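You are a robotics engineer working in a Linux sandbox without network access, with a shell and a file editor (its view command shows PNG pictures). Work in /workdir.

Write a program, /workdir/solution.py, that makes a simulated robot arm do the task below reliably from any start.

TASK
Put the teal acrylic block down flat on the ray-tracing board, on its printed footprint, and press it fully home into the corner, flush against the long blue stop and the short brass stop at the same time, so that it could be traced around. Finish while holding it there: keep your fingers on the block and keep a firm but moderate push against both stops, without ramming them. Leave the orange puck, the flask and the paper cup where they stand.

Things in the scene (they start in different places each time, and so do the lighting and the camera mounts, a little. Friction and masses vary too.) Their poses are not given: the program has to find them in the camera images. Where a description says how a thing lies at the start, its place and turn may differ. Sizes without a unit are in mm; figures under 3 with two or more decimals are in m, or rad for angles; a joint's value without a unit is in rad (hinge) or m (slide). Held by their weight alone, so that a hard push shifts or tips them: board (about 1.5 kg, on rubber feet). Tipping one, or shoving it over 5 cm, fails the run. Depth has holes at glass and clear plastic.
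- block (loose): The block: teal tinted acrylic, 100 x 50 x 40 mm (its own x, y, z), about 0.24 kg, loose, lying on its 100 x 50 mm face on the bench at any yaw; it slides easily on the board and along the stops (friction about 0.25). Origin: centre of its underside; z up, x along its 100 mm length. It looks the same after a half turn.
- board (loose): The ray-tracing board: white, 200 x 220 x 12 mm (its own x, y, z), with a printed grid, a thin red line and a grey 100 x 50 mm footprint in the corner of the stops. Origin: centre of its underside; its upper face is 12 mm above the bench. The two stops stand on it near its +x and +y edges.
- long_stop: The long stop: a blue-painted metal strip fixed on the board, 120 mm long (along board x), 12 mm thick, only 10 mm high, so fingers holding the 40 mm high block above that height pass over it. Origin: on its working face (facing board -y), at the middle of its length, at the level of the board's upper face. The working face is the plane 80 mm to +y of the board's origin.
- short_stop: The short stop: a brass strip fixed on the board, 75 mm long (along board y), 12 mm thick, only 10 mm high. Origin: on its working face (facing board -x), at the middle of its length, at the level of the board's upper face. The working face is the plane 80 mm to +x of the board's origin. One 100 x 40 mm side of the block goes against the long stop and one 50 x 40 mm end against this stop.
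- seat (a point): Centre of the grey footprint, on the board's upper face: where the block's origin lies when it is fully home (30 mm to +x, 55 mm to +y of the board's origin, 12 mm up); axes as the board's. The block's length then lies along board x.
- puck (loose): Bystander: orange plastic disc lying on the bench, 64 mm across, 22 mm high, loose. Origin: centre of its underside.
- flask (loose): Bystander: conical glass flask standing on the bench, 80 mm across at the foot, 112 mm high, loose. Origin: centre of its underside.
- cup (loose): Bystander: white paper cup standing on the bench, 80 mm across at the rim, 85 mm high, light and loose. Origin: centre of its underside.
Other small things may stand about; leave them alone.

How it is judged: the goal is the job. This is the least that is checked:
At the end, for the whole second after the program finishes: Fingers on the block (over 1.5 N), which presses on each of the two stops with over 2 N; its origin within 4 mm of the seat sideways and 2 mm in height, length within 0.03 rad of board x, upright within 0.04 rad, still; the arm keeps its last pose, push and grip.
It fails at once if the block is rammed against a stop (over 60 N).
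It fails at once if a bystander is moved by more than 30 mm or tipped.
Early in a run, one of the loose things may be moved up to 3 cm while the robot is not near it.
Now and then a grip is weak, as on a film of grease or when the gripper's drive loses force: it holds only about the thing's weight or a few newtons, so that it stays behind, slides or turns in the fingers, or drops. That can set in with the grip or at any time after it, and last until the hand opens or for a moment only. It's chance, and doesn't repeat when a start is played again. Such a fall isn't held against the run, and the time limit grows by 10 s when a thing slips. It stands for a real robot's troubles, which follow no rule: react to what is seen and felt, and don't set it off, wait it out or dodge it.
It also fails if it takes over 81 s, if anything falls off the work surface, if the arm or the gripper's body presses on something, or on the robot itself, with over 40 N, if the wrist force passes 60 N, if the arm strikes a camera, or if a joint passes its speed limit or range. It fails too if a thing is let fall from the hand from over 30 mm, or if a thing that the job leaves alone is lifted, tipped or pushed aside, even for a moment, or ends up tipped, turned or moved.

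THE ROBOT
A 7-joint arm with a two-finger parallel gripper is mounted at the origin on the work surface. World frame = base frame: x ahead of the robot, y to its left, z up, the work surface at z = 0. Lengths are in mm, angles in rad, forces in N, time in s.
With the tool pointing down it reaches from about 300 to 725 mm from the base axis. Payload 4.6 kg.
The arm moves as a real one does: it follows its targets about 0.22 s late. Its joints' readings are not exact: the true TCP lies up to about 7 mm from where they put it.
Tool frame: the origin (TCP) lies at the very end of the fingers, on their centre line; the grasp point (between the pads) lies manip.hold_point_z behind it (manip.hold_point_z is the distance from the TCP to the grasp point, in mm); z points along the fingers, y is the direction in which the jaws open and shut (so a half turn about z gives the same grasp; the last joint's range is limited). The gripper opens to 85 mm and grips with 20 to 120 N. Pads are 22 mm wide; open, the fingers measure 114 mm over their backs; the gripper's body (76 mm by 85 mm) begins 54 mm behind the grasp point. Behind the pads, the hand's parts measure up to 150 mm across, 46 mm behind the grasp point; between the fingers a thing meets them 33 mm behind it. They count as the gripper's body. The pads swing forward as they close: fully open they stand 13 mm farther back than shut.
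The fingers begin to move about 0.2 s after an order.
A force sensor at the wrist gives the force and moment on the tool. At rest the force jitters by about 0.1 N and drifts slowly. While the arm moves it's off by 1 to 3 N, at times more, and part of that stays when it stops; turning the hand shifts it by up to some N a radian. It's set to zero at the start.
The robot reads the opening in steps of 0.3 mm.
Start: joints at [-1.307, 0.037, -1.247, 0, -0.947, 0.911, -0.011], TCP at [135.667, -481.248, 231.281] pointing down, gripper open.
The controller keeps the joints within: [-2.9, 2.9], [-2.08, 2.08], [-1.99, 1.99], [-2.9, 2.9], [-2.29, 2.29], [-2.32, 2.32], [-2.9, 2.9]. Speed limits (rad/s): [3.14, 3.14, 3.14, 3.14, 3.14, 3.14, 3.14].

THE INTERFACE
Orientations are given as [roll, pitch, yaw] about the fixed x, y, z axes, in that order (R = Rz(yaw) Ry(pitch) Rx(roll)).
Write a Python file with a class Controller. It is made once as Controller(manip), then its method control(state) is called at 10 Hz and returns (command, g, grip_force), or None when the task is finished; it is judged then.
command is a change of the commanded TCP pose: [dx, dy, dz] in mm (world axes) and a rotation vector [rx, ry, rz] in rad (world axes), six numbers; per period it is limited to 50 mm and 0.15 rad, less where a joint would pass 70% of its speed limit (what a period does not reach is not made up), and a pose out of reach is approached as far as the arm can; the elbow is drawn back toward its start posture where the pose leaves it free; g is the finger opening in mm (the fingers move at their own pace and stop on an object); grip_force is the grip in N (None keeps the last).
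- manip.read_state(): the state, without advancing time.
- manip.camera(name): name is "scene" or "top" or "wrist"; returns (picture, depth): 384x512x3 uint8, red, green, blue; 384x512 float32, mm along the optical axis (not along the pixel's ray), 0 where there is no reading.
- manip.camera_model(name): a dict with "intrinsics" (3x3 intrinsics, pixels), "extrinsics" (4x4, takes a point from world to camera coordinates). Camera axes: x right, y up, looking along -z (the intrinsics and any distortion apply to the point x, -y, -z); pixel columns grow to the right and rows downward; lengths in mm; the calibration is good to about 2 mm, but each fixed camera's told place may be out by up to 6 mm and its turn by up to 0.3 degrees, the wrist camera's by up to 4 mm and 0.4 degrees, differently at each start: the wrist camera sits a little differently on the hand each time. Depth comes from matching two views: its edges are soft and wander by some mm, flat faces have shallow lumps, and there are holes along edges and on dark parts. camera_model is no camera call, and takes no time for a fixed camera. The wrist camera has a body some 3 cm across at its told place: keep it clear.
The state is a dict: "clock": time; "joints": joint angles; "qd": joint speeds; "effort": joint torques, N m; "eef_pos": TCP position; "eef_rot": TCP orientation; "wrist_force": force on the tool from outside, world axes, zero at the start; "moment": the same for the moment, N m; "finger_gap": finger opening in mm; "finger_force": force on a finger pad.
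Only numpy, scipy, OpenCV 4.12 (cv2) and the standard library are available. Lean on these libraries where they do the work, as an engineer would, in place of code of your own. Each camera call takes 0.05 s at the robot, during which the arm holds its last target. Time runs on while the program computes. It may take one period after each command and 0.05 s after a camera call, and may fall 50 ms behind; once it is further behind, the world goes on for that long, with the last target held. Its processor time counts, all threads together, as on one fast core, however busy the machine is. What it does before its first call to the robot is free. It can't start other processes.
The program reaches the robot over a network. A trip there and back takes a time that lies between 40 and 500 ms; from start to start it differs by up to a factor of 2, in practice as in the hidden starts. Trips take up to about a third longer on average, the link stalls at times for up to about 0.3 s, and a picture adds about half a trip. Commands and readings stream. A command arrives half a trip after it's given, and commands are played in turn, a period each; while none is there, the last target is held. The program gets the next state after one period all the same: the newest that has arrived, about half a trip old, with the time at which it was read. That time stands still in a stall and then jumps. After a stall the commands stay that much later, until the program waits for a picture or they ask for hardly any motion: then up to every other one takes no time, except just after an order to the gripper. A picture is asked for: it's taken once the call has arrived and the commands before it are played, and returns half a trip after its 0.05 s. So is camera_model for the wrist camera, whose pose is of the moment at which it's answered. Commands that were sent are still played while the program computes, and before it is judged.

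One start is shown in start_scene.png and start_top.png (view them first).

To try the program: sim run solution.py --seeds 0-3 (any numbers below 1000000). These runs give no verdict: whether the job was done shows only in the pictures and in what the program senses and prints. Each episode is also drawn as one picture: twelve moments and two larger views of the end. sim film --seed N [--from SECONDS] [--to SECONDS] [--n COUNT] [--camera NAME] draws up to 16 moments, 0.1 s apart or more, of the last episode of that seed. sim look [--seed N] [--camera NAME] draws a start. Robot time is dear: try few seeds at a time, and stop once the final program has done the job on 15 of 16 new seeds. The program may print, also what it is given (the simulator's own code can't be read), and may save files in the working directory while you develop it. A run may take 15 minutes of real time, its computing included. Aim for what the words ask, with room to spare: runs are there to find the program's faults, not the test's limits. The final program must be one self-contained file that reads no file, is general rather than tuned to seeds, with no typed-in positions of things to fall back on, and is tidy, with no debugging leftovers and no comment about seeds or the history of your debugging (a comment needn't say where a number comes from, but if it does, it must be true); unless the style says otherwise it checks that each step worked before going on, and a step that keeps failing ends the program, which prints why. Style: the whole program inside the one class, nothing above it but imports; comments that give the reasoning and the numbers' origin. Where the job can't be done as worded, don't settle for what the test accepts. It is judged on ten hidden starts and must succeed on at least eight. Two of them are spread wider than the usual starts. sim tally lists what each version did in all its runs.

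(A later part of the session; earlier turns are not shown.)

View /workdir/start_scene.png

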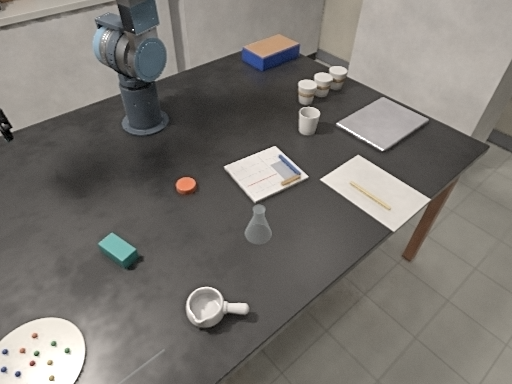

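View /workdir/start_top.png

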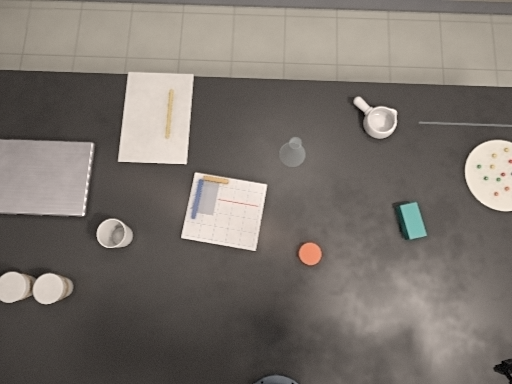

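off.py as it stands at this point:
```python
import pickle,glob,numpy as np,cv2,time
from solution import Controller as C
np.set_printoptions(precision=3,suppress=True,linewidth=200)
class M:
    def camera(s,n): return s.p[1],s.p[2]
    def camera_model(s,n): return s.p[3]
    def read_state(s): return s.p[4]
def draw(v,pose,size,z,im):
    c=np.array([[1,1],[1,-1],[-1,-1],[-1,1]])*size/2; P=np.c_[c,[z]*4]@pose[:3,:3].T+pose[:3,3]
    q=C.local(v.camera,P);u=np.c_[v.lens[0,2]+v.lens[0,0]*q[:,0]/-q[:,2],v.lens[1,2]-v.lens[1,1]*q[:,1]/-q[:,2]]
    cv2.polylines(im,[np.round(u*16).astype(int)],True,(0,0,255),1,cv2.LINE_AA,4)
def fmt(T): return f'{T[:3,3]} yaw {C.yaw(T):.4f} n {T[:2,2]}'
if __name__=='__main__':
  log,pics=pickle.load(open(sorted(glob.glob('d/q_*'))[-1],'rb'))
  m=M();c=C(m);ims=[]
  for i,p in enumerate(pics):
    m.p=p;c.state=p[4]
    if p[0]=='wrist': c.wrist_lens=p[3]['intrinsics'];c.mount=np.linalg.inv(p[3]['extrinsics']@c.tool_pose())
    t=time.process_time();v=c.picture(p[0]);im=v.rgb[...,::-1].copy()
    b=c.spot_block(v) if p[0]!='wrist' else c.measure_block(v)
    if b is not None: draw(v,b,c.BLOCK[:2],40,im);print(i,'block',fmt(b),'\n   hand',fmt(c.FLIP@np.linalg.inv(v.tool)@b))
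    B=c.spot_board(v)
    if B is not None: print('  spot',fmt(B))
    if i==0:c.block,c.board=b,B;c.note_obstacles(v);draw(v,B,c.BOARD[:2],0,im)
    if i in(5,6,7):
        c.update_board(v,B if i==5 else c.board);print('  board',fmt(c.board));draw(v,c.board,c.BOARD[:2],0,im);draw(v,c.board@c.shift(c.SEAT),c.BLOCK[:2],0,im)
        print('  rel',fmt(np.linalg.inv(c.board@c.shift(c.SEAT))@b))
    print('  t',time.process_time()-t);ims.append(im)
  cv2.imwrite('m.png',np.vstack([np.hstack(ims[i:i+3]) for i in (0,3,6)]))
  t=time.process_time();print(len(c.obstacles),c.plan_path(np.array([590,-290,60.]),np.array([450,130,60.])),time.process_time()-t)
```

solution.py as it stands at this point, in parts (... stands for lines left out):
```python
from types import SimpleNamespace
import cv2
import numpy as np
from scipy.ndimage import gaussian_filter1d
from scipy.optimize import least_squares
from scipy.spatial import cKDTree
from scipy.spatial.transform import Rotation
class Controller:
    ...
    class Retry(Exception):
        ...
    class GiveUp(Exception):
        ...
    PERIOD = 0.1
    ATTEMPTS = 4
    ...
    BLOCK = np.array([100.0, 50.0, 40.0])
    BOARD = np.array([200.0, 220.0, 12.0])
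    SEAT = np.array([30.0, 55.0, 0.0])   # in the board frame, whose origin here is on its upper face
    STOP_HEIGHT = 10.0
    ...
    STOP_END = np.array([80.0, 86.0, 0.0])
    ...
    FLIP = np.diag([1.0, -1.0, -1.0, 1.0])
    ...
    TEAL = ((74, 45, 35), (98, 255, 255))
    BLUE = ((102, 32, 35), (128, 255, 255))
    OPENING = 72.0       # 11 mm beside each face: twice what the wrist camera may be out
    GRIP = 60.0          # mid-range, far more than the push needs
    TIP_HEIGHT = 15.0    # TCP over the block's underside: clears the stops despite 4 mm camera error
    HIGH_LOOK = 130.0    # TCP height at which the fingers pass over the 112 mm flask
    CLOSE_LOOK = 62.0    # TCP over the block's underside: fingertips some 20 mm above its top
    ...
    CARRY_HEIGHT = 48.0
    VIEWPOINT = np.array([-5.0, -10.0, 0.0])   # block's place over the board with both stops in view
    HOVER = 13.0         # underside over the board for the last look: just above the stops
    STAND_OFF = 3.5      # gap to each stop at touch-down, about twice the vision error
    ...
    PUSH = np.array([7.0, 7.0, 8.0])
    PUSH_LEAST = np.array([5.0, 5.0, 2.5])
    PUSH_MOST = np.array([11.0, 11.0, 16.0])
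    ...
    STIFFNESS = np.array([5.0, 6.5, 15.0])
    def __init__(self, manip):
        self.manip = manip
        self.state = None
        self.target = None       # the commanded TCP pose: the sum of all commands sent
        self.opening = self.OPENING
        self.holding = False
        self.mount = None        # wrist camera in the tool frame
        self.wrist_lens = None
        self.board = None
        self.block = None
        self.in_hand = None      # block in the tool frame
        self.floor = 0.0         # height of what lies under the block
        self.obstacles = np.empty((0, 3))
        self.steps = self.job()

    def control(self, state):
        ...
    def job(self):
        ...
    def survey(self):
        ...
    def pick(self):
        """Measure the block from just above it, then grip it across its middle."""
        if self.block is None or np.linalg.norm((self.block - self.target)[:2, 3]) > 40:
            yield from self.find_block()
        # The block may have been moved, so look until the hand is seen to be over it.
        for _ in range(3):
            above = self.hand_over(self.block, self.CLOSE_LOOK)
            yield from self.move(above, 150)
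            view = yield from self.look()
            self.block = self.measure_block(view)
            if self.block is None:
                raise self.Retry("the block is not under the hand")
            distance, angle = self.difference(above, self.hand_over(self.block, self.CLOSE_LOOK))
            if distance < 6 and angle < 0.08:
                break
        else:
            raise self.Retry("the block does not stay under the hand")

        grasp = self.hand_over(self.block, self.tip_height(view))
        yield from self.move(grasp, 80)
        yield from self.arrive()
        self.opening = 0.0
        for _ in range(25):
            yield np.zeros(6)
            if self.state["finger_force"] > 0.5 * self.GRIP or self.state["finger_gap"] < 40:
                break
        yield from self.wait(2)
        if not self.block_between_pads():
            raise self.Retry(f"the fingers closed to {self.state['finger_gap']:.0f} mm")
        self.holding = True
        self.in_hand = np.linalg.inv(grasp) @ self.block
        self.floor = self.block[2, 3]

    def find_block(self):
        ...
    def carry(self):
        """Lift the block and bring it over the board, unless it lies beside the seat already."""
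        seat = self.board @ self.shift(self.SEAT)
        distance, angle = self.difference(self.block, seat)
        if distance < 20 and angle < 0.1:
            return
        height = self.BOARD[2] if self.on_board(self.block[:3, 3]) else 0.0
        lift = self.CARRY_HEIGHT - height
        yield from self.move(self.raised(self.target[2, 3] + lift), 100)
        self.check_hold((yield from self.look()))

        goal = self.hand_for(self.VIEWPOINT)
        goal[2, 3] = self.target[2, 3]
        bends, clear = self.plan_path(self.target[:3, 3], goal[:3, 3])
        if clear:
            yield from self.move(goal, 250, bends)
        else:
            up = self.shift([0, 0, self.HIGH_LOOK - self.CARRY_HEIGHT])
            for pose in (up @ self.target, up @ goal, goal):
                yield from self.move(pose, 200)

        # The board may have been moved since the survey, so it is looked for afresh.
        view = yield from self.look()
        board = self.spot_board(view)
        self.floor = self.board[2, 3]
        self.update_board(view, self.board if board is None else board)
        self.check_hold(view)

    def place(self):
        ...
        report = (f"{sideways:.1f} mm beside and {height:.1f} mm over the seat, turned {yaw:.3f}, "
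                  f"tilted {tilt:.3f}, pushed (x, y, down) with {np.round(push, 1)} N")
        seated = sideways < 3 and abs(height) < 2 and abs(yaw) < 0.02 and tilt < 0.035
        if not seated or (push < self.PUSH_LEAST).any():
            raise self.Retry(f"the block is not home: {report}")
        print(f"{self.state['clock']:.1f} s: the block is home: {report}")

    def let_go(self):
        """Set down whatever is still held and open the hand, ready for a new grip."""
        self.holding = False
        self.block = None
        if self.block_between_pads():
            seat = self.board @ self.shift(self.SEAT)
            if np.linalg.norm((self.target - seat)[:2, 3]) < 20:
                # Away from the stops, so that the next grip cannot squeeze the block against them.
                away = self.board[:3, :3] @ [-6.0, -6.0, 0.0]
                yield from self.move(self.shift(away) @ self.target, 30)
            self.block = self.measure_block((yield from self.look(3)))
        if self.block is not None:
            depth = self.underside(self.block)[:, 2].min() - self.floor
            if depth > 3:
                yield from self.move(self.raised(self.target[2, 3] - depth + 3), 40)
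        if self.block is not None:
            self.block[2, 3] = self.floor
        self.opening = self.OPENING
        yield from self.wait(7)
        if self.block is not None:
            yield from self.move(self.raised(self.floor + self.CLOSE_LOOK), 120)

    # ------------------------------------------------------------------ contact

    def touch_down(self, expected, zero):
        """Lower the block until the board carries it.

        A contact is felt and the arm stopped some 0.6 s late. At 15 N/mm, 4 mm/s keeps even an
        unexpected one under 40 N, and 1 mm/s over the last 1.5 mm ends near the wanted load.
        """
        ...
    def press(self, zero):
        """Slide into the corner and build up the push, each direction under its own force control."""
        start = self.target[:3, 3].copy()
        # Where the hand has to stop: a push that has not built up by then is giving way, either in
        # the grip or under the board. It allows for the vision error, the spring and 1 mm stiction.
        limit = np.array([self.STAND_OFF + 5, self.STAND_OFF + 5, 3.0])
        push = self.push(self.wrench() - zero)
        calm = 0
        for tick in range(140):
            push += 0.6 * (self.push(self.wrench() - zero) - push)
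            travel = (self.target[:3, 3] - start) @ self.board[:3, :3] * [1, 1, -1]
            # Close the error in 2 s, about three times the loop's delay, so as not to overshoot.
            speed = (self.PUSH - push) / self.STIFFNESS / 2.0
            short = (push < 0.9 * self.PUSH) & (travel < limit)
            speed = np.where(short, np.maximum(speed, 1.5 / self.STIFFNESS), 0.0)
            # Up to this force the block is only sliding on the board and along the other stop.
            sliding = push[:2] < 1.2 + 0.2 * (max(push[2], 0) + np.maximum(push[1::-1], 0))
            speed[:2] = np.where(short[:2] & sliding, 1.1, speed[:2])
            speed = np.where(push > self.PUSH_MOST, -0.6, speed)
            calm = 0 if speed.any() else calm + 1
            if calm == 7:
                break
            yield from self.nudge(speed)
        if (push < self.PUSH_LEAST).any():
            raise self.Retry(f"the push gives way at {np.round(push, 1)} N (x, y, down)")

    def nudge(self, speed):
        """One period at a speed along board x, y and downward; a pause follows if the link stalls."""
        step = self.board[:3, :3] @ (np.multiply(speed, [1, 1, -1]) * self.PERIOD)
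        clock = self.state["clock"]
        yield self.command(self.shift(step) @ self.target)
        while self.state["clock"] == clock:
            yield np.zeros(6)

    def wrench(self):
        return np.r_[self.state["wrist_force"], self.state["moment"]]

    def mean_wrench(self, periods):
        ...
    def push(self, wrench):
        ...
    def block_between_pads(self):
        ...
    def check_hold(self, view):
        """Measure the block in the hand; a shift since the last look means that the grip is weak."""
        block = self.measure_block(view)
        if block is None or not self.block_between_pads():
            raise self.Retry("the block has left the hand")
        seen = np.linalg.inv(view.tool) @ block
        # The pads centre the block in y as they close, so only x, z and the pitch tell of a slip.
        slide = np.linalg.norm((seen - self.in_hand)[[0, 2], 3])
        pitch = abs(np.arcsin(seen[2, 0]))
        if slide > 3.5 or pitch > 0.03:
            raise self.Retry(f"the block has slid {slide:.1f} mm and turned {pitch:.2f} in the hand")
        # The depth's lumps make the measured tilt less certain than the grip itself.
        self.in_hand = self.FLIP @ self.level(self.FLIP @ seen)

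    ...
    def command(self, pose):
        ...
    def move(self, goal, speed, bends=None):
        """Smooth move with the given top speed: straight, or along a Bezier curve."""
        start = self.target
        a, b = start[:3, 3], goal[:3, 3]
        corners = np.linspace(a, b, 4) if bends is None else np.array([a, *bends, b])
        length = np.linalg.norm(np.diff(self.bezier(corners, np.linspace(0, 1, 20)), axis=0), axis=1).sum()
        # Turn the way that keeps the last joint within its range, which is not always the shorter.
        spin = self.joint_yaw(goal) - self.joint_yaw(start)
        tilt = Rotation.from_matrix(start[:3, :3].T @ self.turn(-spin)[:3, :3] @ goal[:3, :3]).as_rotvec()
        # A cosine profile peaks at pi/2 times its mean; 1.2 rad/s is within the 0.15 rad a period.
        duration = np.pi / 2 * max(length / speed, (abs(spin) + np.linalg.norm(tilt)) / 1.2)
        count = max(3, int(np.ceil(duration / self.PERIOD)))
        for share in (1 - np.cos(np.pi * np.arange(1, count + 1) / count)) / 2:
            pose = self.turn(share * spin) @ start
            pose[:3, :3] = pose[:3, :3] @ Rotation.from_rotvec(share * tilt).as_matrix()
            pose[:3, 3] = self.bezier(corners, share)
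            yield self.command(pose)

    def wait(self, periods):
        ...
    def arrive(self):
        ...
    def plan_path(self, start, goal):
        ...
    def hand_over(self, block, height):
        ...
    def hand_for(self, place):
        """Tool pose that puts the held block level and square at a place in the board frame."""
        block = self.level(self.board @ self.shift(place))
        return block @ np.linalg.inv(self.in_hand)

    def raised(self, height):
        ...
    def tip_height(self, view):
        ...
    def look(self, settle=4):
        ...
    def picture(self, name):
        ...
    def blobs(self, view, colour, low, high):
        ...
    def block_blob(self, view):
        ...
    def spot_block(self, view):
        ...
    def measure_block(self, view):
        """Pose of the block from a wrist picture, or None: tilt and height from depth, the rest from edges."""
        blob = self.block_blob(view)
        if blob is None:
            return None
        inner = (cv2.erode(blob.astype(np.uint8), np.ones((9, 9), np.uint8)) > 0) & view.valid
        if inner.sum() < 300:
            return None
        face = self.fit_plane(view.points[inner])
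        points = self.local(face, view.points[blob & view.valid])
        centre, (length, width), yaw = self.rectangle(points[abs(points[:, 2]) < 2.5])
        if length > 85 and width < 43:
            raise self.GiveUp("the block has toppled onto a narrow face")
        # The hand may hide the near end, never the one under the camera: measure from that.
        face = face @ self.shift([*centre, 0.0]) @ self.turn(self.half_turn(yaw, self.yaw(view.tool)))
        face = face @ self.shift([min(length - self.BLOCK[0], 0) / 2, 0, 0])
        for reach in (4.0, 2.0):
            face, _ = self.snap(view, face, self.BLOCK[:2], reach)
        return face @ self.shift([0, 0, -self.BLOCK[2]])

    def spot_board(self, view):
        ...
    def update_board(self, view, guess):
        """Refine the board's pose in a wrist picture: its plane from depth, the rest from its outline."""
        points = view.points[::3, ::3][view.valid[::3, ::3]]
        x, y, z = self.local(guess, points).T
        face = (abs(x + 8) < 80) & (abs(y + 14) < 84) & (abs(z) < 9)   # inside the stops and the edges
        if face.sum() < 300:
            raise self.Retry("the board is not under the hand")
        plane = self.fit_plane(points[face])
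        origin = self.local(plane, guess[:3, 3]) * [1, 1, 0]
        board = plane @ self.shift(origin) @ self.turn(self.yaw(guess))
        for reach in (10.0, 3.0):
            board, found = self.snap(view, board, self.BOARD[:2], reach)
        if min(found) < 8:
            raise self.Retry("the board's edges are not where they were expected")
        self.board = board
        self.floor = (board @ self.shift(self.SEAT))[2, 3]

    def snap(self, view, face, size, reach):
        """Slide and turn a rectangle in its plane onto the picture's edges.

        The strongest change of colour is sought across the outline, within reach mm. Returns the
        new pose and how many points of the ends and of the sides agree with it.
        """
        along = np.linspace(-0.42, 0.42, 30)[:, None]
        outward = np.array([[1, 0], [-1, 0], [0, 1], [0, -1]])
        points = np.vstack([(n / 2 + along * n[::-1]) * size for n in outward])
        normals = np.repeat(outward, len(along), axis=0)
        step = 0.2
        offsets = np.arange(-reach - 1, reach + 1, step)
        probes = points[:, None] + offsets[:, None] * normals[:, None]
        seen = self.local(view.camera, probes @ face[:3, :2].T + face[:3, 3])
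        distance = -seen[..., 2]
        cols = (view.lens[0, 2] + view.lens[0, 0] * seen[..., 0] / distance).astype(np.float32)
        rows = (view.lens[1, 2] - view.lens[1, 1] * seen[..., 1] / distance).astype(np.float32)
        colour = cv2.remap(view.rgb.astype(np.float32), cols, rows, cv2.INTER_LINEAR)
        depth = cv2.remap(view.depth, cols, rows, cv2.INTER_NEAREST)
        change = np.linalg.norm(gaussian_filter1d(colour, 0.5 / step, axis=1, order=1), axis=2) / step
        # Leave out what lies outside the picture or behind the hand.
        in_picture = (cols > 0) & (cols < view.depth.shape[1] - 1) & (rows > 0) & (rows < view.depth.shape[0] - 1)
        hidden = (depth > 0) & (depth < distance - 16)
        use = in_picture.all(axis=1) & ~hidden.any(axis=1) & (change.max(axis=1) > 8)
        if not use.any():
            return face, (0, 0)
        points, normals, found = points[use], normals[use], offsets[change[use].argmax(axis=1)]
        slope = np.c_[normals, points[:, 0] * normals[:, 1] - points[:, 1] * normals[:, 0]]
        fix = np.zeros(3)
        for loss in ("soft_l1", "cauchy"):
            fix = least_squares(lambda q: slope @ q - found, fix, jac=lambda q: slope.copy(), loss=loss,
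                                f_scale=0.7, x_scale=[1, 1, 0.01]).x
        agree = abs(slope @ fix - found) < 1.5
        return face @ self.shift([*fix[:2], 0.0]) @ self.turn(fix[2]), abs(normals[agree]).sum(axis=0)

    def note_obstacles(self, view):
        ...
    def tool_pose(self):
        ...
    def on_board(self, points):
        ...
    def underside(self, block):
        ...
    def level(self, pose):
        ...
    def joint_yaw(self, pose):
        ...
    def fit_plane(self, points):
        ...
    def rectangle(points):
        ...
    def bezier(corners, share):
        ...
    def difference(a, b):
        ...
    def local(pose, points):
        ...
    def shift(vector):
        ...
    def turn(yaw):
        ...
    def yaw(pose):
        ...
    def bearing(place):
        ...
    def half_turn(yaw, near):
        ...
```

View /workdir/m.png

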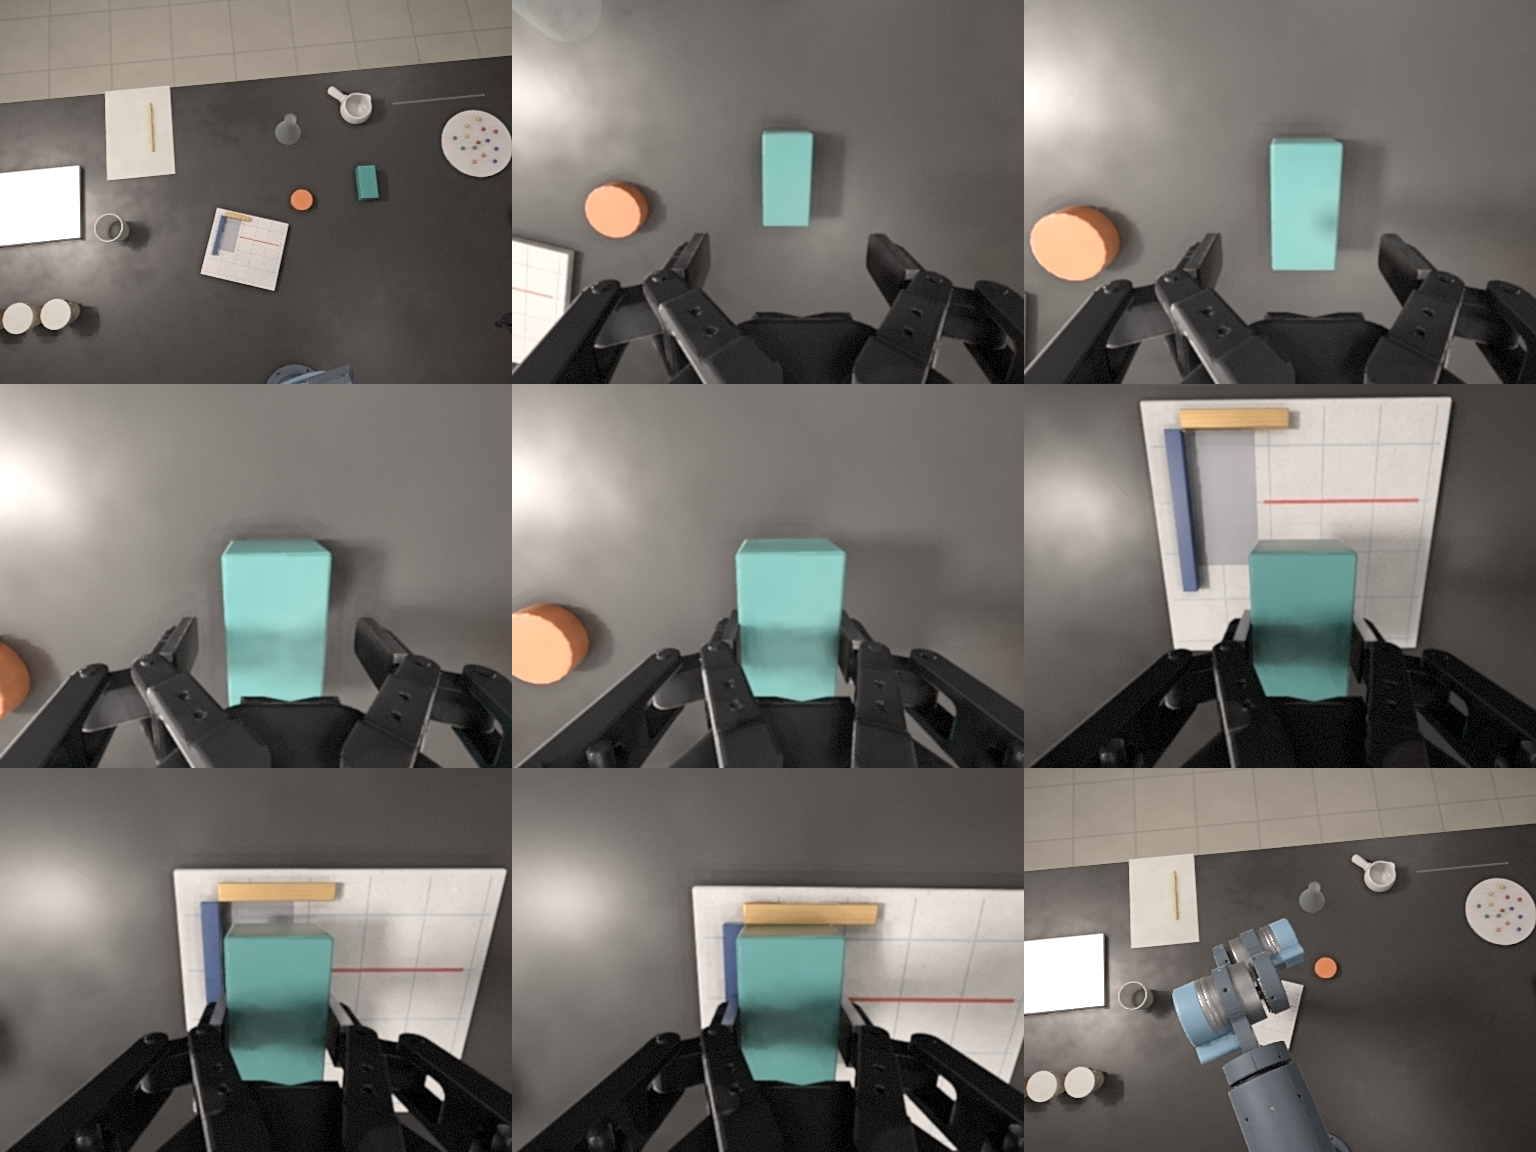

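```bash
cd /workdir; cat > ed.py <<'E'
def edit(*pairs):
    s=open('/workdir/solution.py').read()
    for a,b in pairs:
        assert s.count(a)==1,(s.count(a),a)
        s=s.replace(a,b)
    open('/workdir/solution.py','w').write(s)
E
python3 - <<'E'
from ed import edit
s=open('solution.py').read()
a=s.index('    def let_go');b=s.index('    # ------------------------------------------------------------------ contact')
edit((s[a:b],'''    def let_go(self):
        """Set down whatever is still held and open the hand, ready for a new grip."""
        self.holding = False
        self.block = None
        if self.state["finger_gap"] > 30:
            seat = self.board @ self.shift(self.SEAT)
            if np.linalg.norm((self.target - seat)[:2, 3]) < 20:
                # Away from the stops, so that the next grip cannot squeeze the block against them.
                away = self.board[:3, :3] @ [-6.0, -6.0, 0.0]
                yield from self.move(self.shift(away) @ self.target, 30)
            self.block = self.measure_block((yield from self.look(3)))
        if self.block is not None:
            corners = self.underside(self.block)
            floor = self.board[2, 3] - (0.0 if self.on_board(corners).any() else self.BOARD[2])
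            lower = corners[:, 2].min() - floor - 3   # stop 3 mm short: the arm is stiff
            if lower > 0:
                yield from self.move(self.raised(self.target[2, 3] - lower), 50)
            self.block = self.level(self.block)
            self.block[2, 3] = floor
        self.opening = self.OPENING
        yield from self.wait(7)
        if self.block is not None:
            yield from self.move(self.raised(self.block[2, 3] + self.CLOSE_LOOK), 120)

'''),
('''        self.floor = 0.0         # height of what lies under the block
''',''),
('''        self.floor = self.block[2, 3]
''','''        if not self.on_board(self.underside(self.block)).any():
            # The bench under the block gives the board's height better than a fixed camera does.
            self.board[2, 3] = self.block[2, 3] + self.BOARD[2]
'''),
('''        self.floor = self.board[2, 3]
''',''),
('''        self.floor = (board @ self.shift(self.SEAT))[2, 3]
''',''),
('''        pitch = abs(np.arcsin(seen[2, 0]))
''','''        pitch = abs(seen[2, 0] - self.in_hand[2, 0])
'''),
('''        # The depth's lumps make the measured tilt less certain than the grip itself.
        self.in_hand = self.FLIP @ self.level(self.FLIP @ seen)
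''','''        self.in_hand = seen
'''),
('''puts the held block level and square at a place in the board frame."""
        block = self.level(self.board @ self.shift(place))
        return block @ np.linalg.inv(self.in_hand)''','''puts the held block flat and square at a place in the board frame."""
        return self.board @ self.shift(place) @ np.linalg.inv(self.in_hand)'''),
('''        # The hand may hide the near end, never the one under the camera: measure from that.
        face = face @ self.shift([*centre, 0.0]) @ self.turn(self.half_turn(yaw, self.yaw(view.tool)))
        face = face @ self.shift([min(length - self.BLOCK[0], 0) / 2, 0, 0])
        for reach in (4.0, 2.0):
            face, _ = self.snap(view, face, self.BLOCK[:2], reach)
''','''        # In the hand the pads fix the yaw, and better than the short edges left in view do.
        hand_yaw = self.yaw(view.tool)
        yaw = hand_yaw if self.holding else self.half_turn(yaw, hand_yaw)
        # The hand may hide the near end, never the one under the camera: measure from that.
        face = face @ self.shift([*centre, 0.0]) @ self.turn(yaw)
        face = face @ self.shift([min(length - self.BLOCK[0], 0) / 2, 0, 0])
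        for reach in (4.0, 2.0):
            face, _ = self.snap(view, face, self.BLOCK[:2], reach, may_turn=not self.holding)
'''),
('def snap(self, view, face, size, reach):','def snap(self, view, face, size, reach, may_turn=True):'),
('''np.c_[normals, points[:, 0] * normals[:, 1] - points[:, 1] * normals[:, 0]]''','''np.c_[normals, may_turn * (points[:, 0] * normals[:, 1] - points[:, 1] * normals[:, 0])]'''),
('''        start = self.target[:3, 3].copy()
''','''        start = self.target
'''),
('''        push = self.push(self.wrench() - zero)
        calm = 0
        for tick in range(140):
            push += 0.6 * (self.push(self.wrench() - zero) - push)
            travel = (self.target[:3, 3] - start) @ self.board[:3, :3] * [1, 1, -1]
''','''        wrench = self.wrench() - zero
        calm = 0
        for _ in range(140):
            wrench += 0.6 * (self.wrench() - zero - wrench)
            push = self.push(wrench)
            travel = (self.target - start)[:3, 3] @ self.board[:3, :3] * [1, 1, -1]
'''),
('''            calm = 0 if speed.any() else calm + 1
            if calm == 7:
                break
            yield from self.nudge(speed)
''','''            # A block that meets the long stop with one corner feels a twist of 50 mm times the
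            # push; one that lies flush feels much less. Yield to more than half of that.
            twist = -wrench[3:] @ self.target[:3, 2]
            turned = self.yaw(self.target @ np.linalg.inv(start)) * np.sign(twist)
            askew = not sliding[1] and abs(twist) > 0.025 * push[1] and turned < 0.02
            calm = 0 if speed.any() or askew else calm + 1
            if calm == 7:
                break
            yield from self.nudge(speed, 0.005 * np.sign(twist) * askew)
'''),
('''    def nudge(self, speed):
        """One period at a speed along board x, y and downward; a pause follows if the link stalls."""
        step = self.board[:3, :3] @ (np.multiply(speed, [1, 1, -1]) * self.PERIOD)
        clock = self.state["clock"]
        yield self.command(self.shift(step) @ self.target)
''','''    def nudge(self, speed, spin=0.0):
        """One period at a speed along board x, y and downward; a pause follows if the link stalls."""
        step = self.board[:3, :3] @ (np.multiply(speed, [1, 1, -1]) * self.PERIOD)
        pose = self.turn(spin * self.PERIOD) @ self.target
        pose[:3, 3] = self.target[:3, 3] + step
        clock = self.state["clock"]
        yield self.command(pose)
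'''))
E
sed -i 's/c.update_board(v,B if i==5 else c.board)/c.update_board(v,B if i!=6 else c.board)/; s/t=time.process_time();v=c.picture/c.holding=i>3;t=time.process_time();v=c.picture/' off.py
OMP_NUM_THREADS=1 OPENBLAS_NUM_THREADS=1 python3 off.py
cat > tail.py <<'E'

import pickle as _pk, time as _t, sys as _s
_B=Controller
class Controller(_B):
    def __init__(s,m):
        super().__init__(m); s._log=[]; s._pics=[]; s._name='d/r_%d.pkl'%(_t.time()*1000%1e9); print(s._name); s._last=None
    def picture(s,name):
        v=super().picture(name)
        s._pics.append((name,v.rgb,v.depth,{'intrinsics':v.lens,'extrinsics':np.linalg.inv(v.camera)},dict(s.state),s.holding,s.board,s.block)); return v
    def control(s,st):
        try: r=super().control(st)
        except Exception: _pk.dump((s._log,s._pics,s.board,s.obstacles),open(s._name,'wb')); raise
        g=s.steps; names=[]
        while g is not None and hasattr(g,'gi_code'): names.append(g.gi_code.co_name); g=g.gi_yieldfrom
        s._log.append((dict(st),s.target.copy(),'/'.join(names[1:3])))
        if r is None: _pk.dump((s._log,s._pics,s.board,s.obstacles),open(s._name,'wb'))
        return r
E
cat > lg.py <<'E'
import pickle,glob,sys,numpy as np
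np.set_printoptions(precision=2,suppress=True,linewidth=200)
f=sys.argv[1];log,pics,B,ob=pickle.load(open(glob.glob('d/r_*%s*'%f)[0],'rb'));R=B[:3,:3]
t0,t1,n=(float(x) for x in sys.argv[2:5])
last=None;z=np.zeros(6)
for i,(st,T,t) in enumerate(log):
    w=np.r_[st['wrist_force'],st['moment']]
    if t=='place/touch_down' and last!=t: z=np.mean([np.r_[l[0]['wrist_force'],l[0]['moment']] for l in log[i-3:i+1]],0)
    if t!=last or (t0<st['clock']<t1 and i%n==0):
        w=w-z
        print(t.ljust(18),'%.1f'%st['clock'],(T[:3,3]-B[:3,3])@R,(st['eef_pos']-T[:3,3])@R,'F',(w[:3]@R*[-1,-1,1]).round(1),'M',(w[3:]@R).round(2),'yaw %.4f %.4f'%(np.arctan2(T[1,0],T[0,0]),st['eef_rot'][2]),'%.1f %.0f'%(st['finger_gap'],st['finger_force']))
    last=t
E
```

View /workdir/m.png

```text
0 block [ 597.35  -293.888    0.   ] yaw -0.0668 n [0. 0.] 
   hand [ -54.75   495.15  -231.158] yaw 1.2292 n [-0.001  0.   ]
  spot [430.852  99.488  14.886] yaw -0.3112 n [0. 0.]
  t 0.17209140600000006
1 block [ 588.362 -291.335    4.051] yaw -0.0444 n [-0.011  0.012] 
   hand [   0.661   -8.075 -166.22 ] yaw 0.0020 n [-0.011  0.011]
  t 0.11279962200000004
2 block [ 587.464 -290.765    3.5  ] yaw -0.0472 n [-0.012  0.011] 
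   hand [ -0.772  -7.564 -82.171] yaw -0.0010 n [-0.011  0.01 ]
  t 0.08423818500000002
3 block [ 586.743 -290.309    3.662] yaw -0.0420 n [-0.011  0.009] 
   hand [ -5.746   0.641 -15.118] yaw 0.0156 n [-0.01   0.008]
  t 0.09076297599999994
4 block [ 587.006 -290.607   53.857] yaw -0.0576 n [-0.011  0.009] 
   hand [ -4.952   0.229 -14.584] yaw 0.0000 n [-0.011  0.009]
  t 0.12772708200000005
5 block [400.379 143.365  70.515] yaw -0.3336 n [-0.01   0.014] 
   hand [ -6.146  -0.05  -14.672] yaw 0.0001 n [-0.013  0.01 ]
  spot [438.705 128.65   16.283] yaw -0.3261 n [0. 0.]
  board [439.384 128.669  15.569] yaw -0.3232 n [-0.014 -0.   ]
  rel [-70.95  -53.2    55.464] yaw -0.0103 n [-0.001  0.015]
  t 0.18099747999999982
6 block [470.949 165.017  40.991] yaw -0.3240 n [-0.009  0.013] 
   hand [ -5.741  -0.102 -14.78 ] yaw 0.0001 n [-0.012  0.01 ]
  spot [440.587 126.088  15.799] yaw -0.3000 n [0. 0.]
  board [440.174 128.542  14.794] yaw -0.3240 n [-0.012  0.001]
  rel [-12.125 -10.54   25.838] yaw -0.0001 n [-0.001  0.013]
  t 0.17095121400000002
7 block [499.285 168.377  16.413] yaw -0.3235 n [-0.005  0.014] 
   hand [ -5.718  -0.142 -14.688] yaw 0.0000 n [-0.012  0.009]
Traceback (most recent call last):
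  File "/workdir/off.py", line 26, in <module>
    c.update_board(v,B if i!=6 else c.board);print('  board',fmt(c.board));draw(v,c.board,c.BOARD[:2],0,im);draw(v,c.board@c.shift(c.SEAT),c.BLOCK[:2],0,im)
    ~~~~~~~~~~~~~~^^^^^^^^^^^^^^^^^^^^^^^^^^
  File "/workdir/solution.py", line 526, in update_board
    x, y, z = self.local(guess, points).T
              ~~~~~~~~~~^^^^^^^^^^^^^^^
  File "/workdir/solution.py", line 648, in local
    return (points - pose[:3, 3]) @ pose[:3, :3]
                     ~~~~^^^^^^^
TypeError: 'NoneType' object is not subscriptable
```

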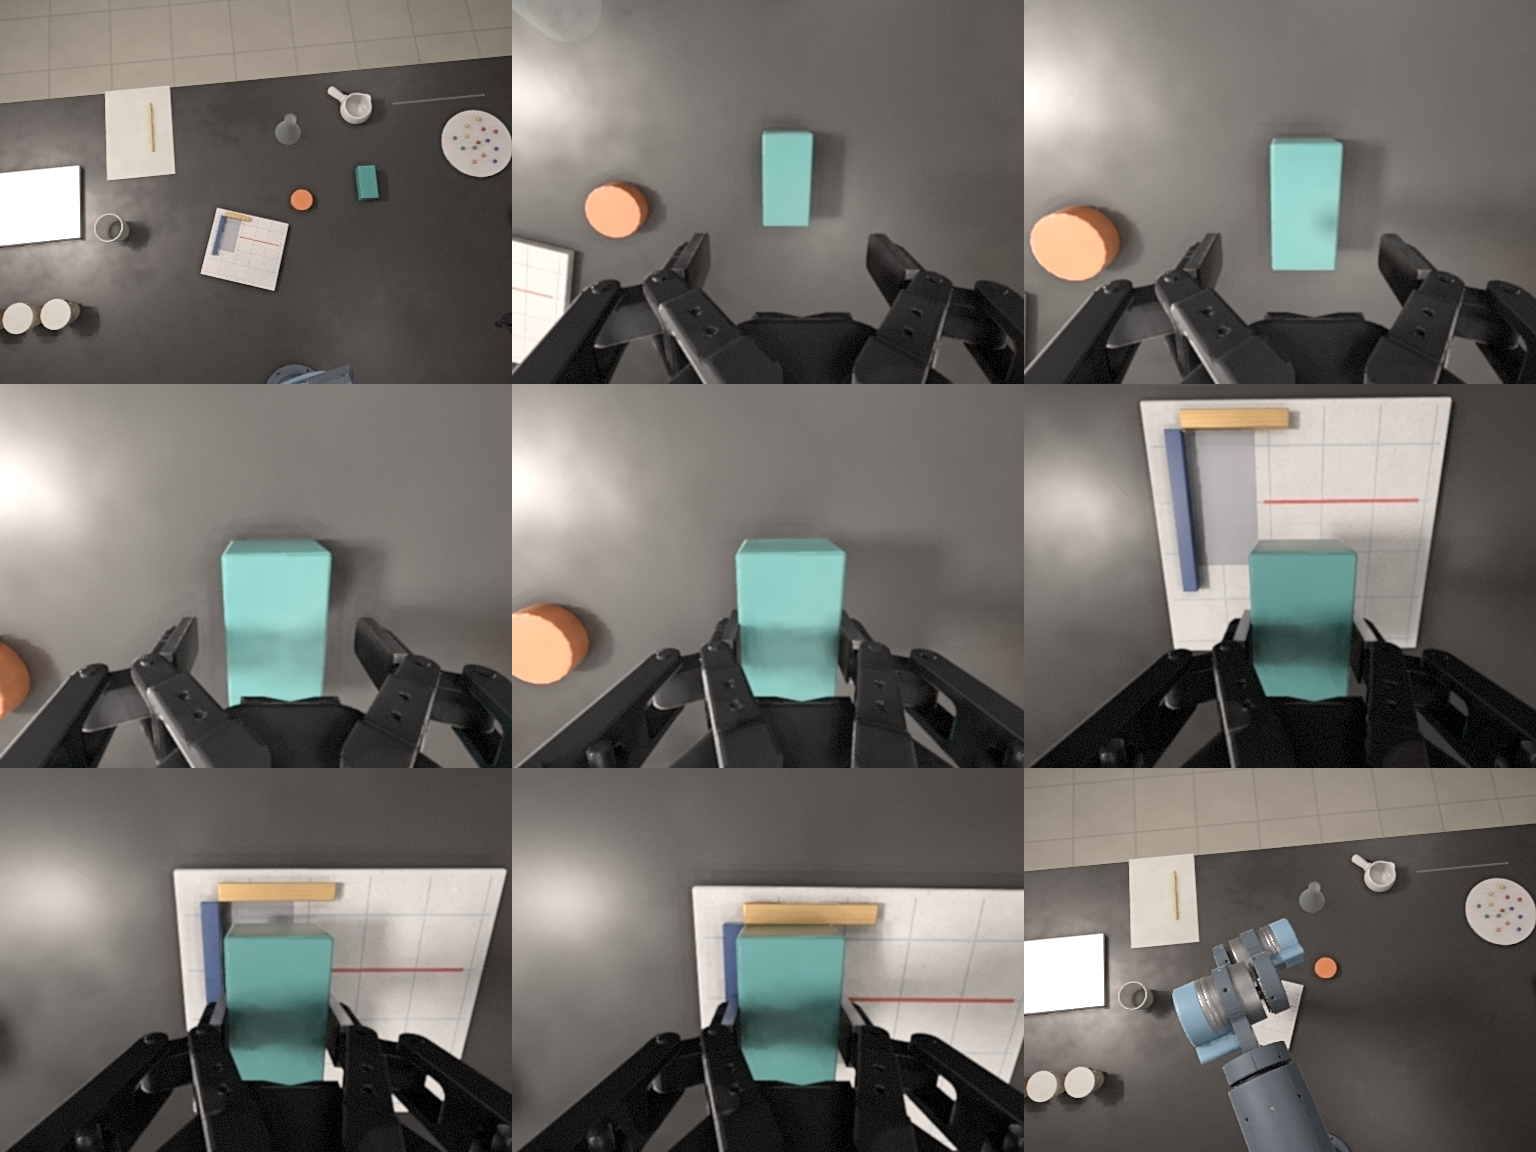

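```bash
cd /workdir; wc -l solution.py; sed -i 's/B if i!=6 else c.board)/B if i==5 else c.board@c.shift([14*(i==7),0,0]))/' off.py; OMP_NUM_THREADS=1 OPENBLAS_NUM_THREADS=1 python3 off.py | tail -9; cat solution.py tail.py > dev.py; sim run dev.py --seeds 1-2
```

View /workdir/m.png

```text
673 solution.py
  t 0.17331364799999993
7 block [499.285 168.377  16.413] yaw -0.3235 n [-0.005  0.014] 
   hand [ -5.718  -0.142 -14.688] yaw 0.0000 n [-0.012  0.009]
  board [454.147 126.7    15.068] yaw -0.3379 n [-0.012  0.   ]
  rel [-1.217 -0.713  0.782] yaw 0.0144 n [0.002 0.016]
  t 0.16422000500000022
  t 0.0505238229999998
2582 (array([[ 441.158, -222.947,   60.   ],
       [ 371.158,  -12.947,   60.   ]]), np.True_) 0.024328648999999647
seed 1: ran (32.4 s)
  peaks (forces smoothed over 0.04 s; joint_speed as a share of its limit): {'wrist_N': 19.71, 'joint_speed': 0.26}
  printed:
    d/r_217649839.pkl
    30.8 s: the block is home: 1.0 mm beside and -0.0 mm over the seat, turned -0.002, tilted 0.002, pushed (x, y, down) with [ 7.1  8.6 12.2] N
seed 2: ran (30.93 s)
  peaks (forces smoothed over 0.04 s; joint_speed as a share of its limit): {'wrist_N': 23.22, 'joint_speed': 0.23}
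  printed:
    d/r_217649803.pkl
    29.4 s: the block is home: 1.1 mm beside and -0.0 mm over the seat, turned -0.002, tilted 0.005, pushed (x, y, down) with [ 7.9 10.  12.9] N
seed 1 drawn, picture: /workdir/pics/film_6_1.png
seed 2 drawn, picture: /workdir/pics/film_6_2.png
2 run
```

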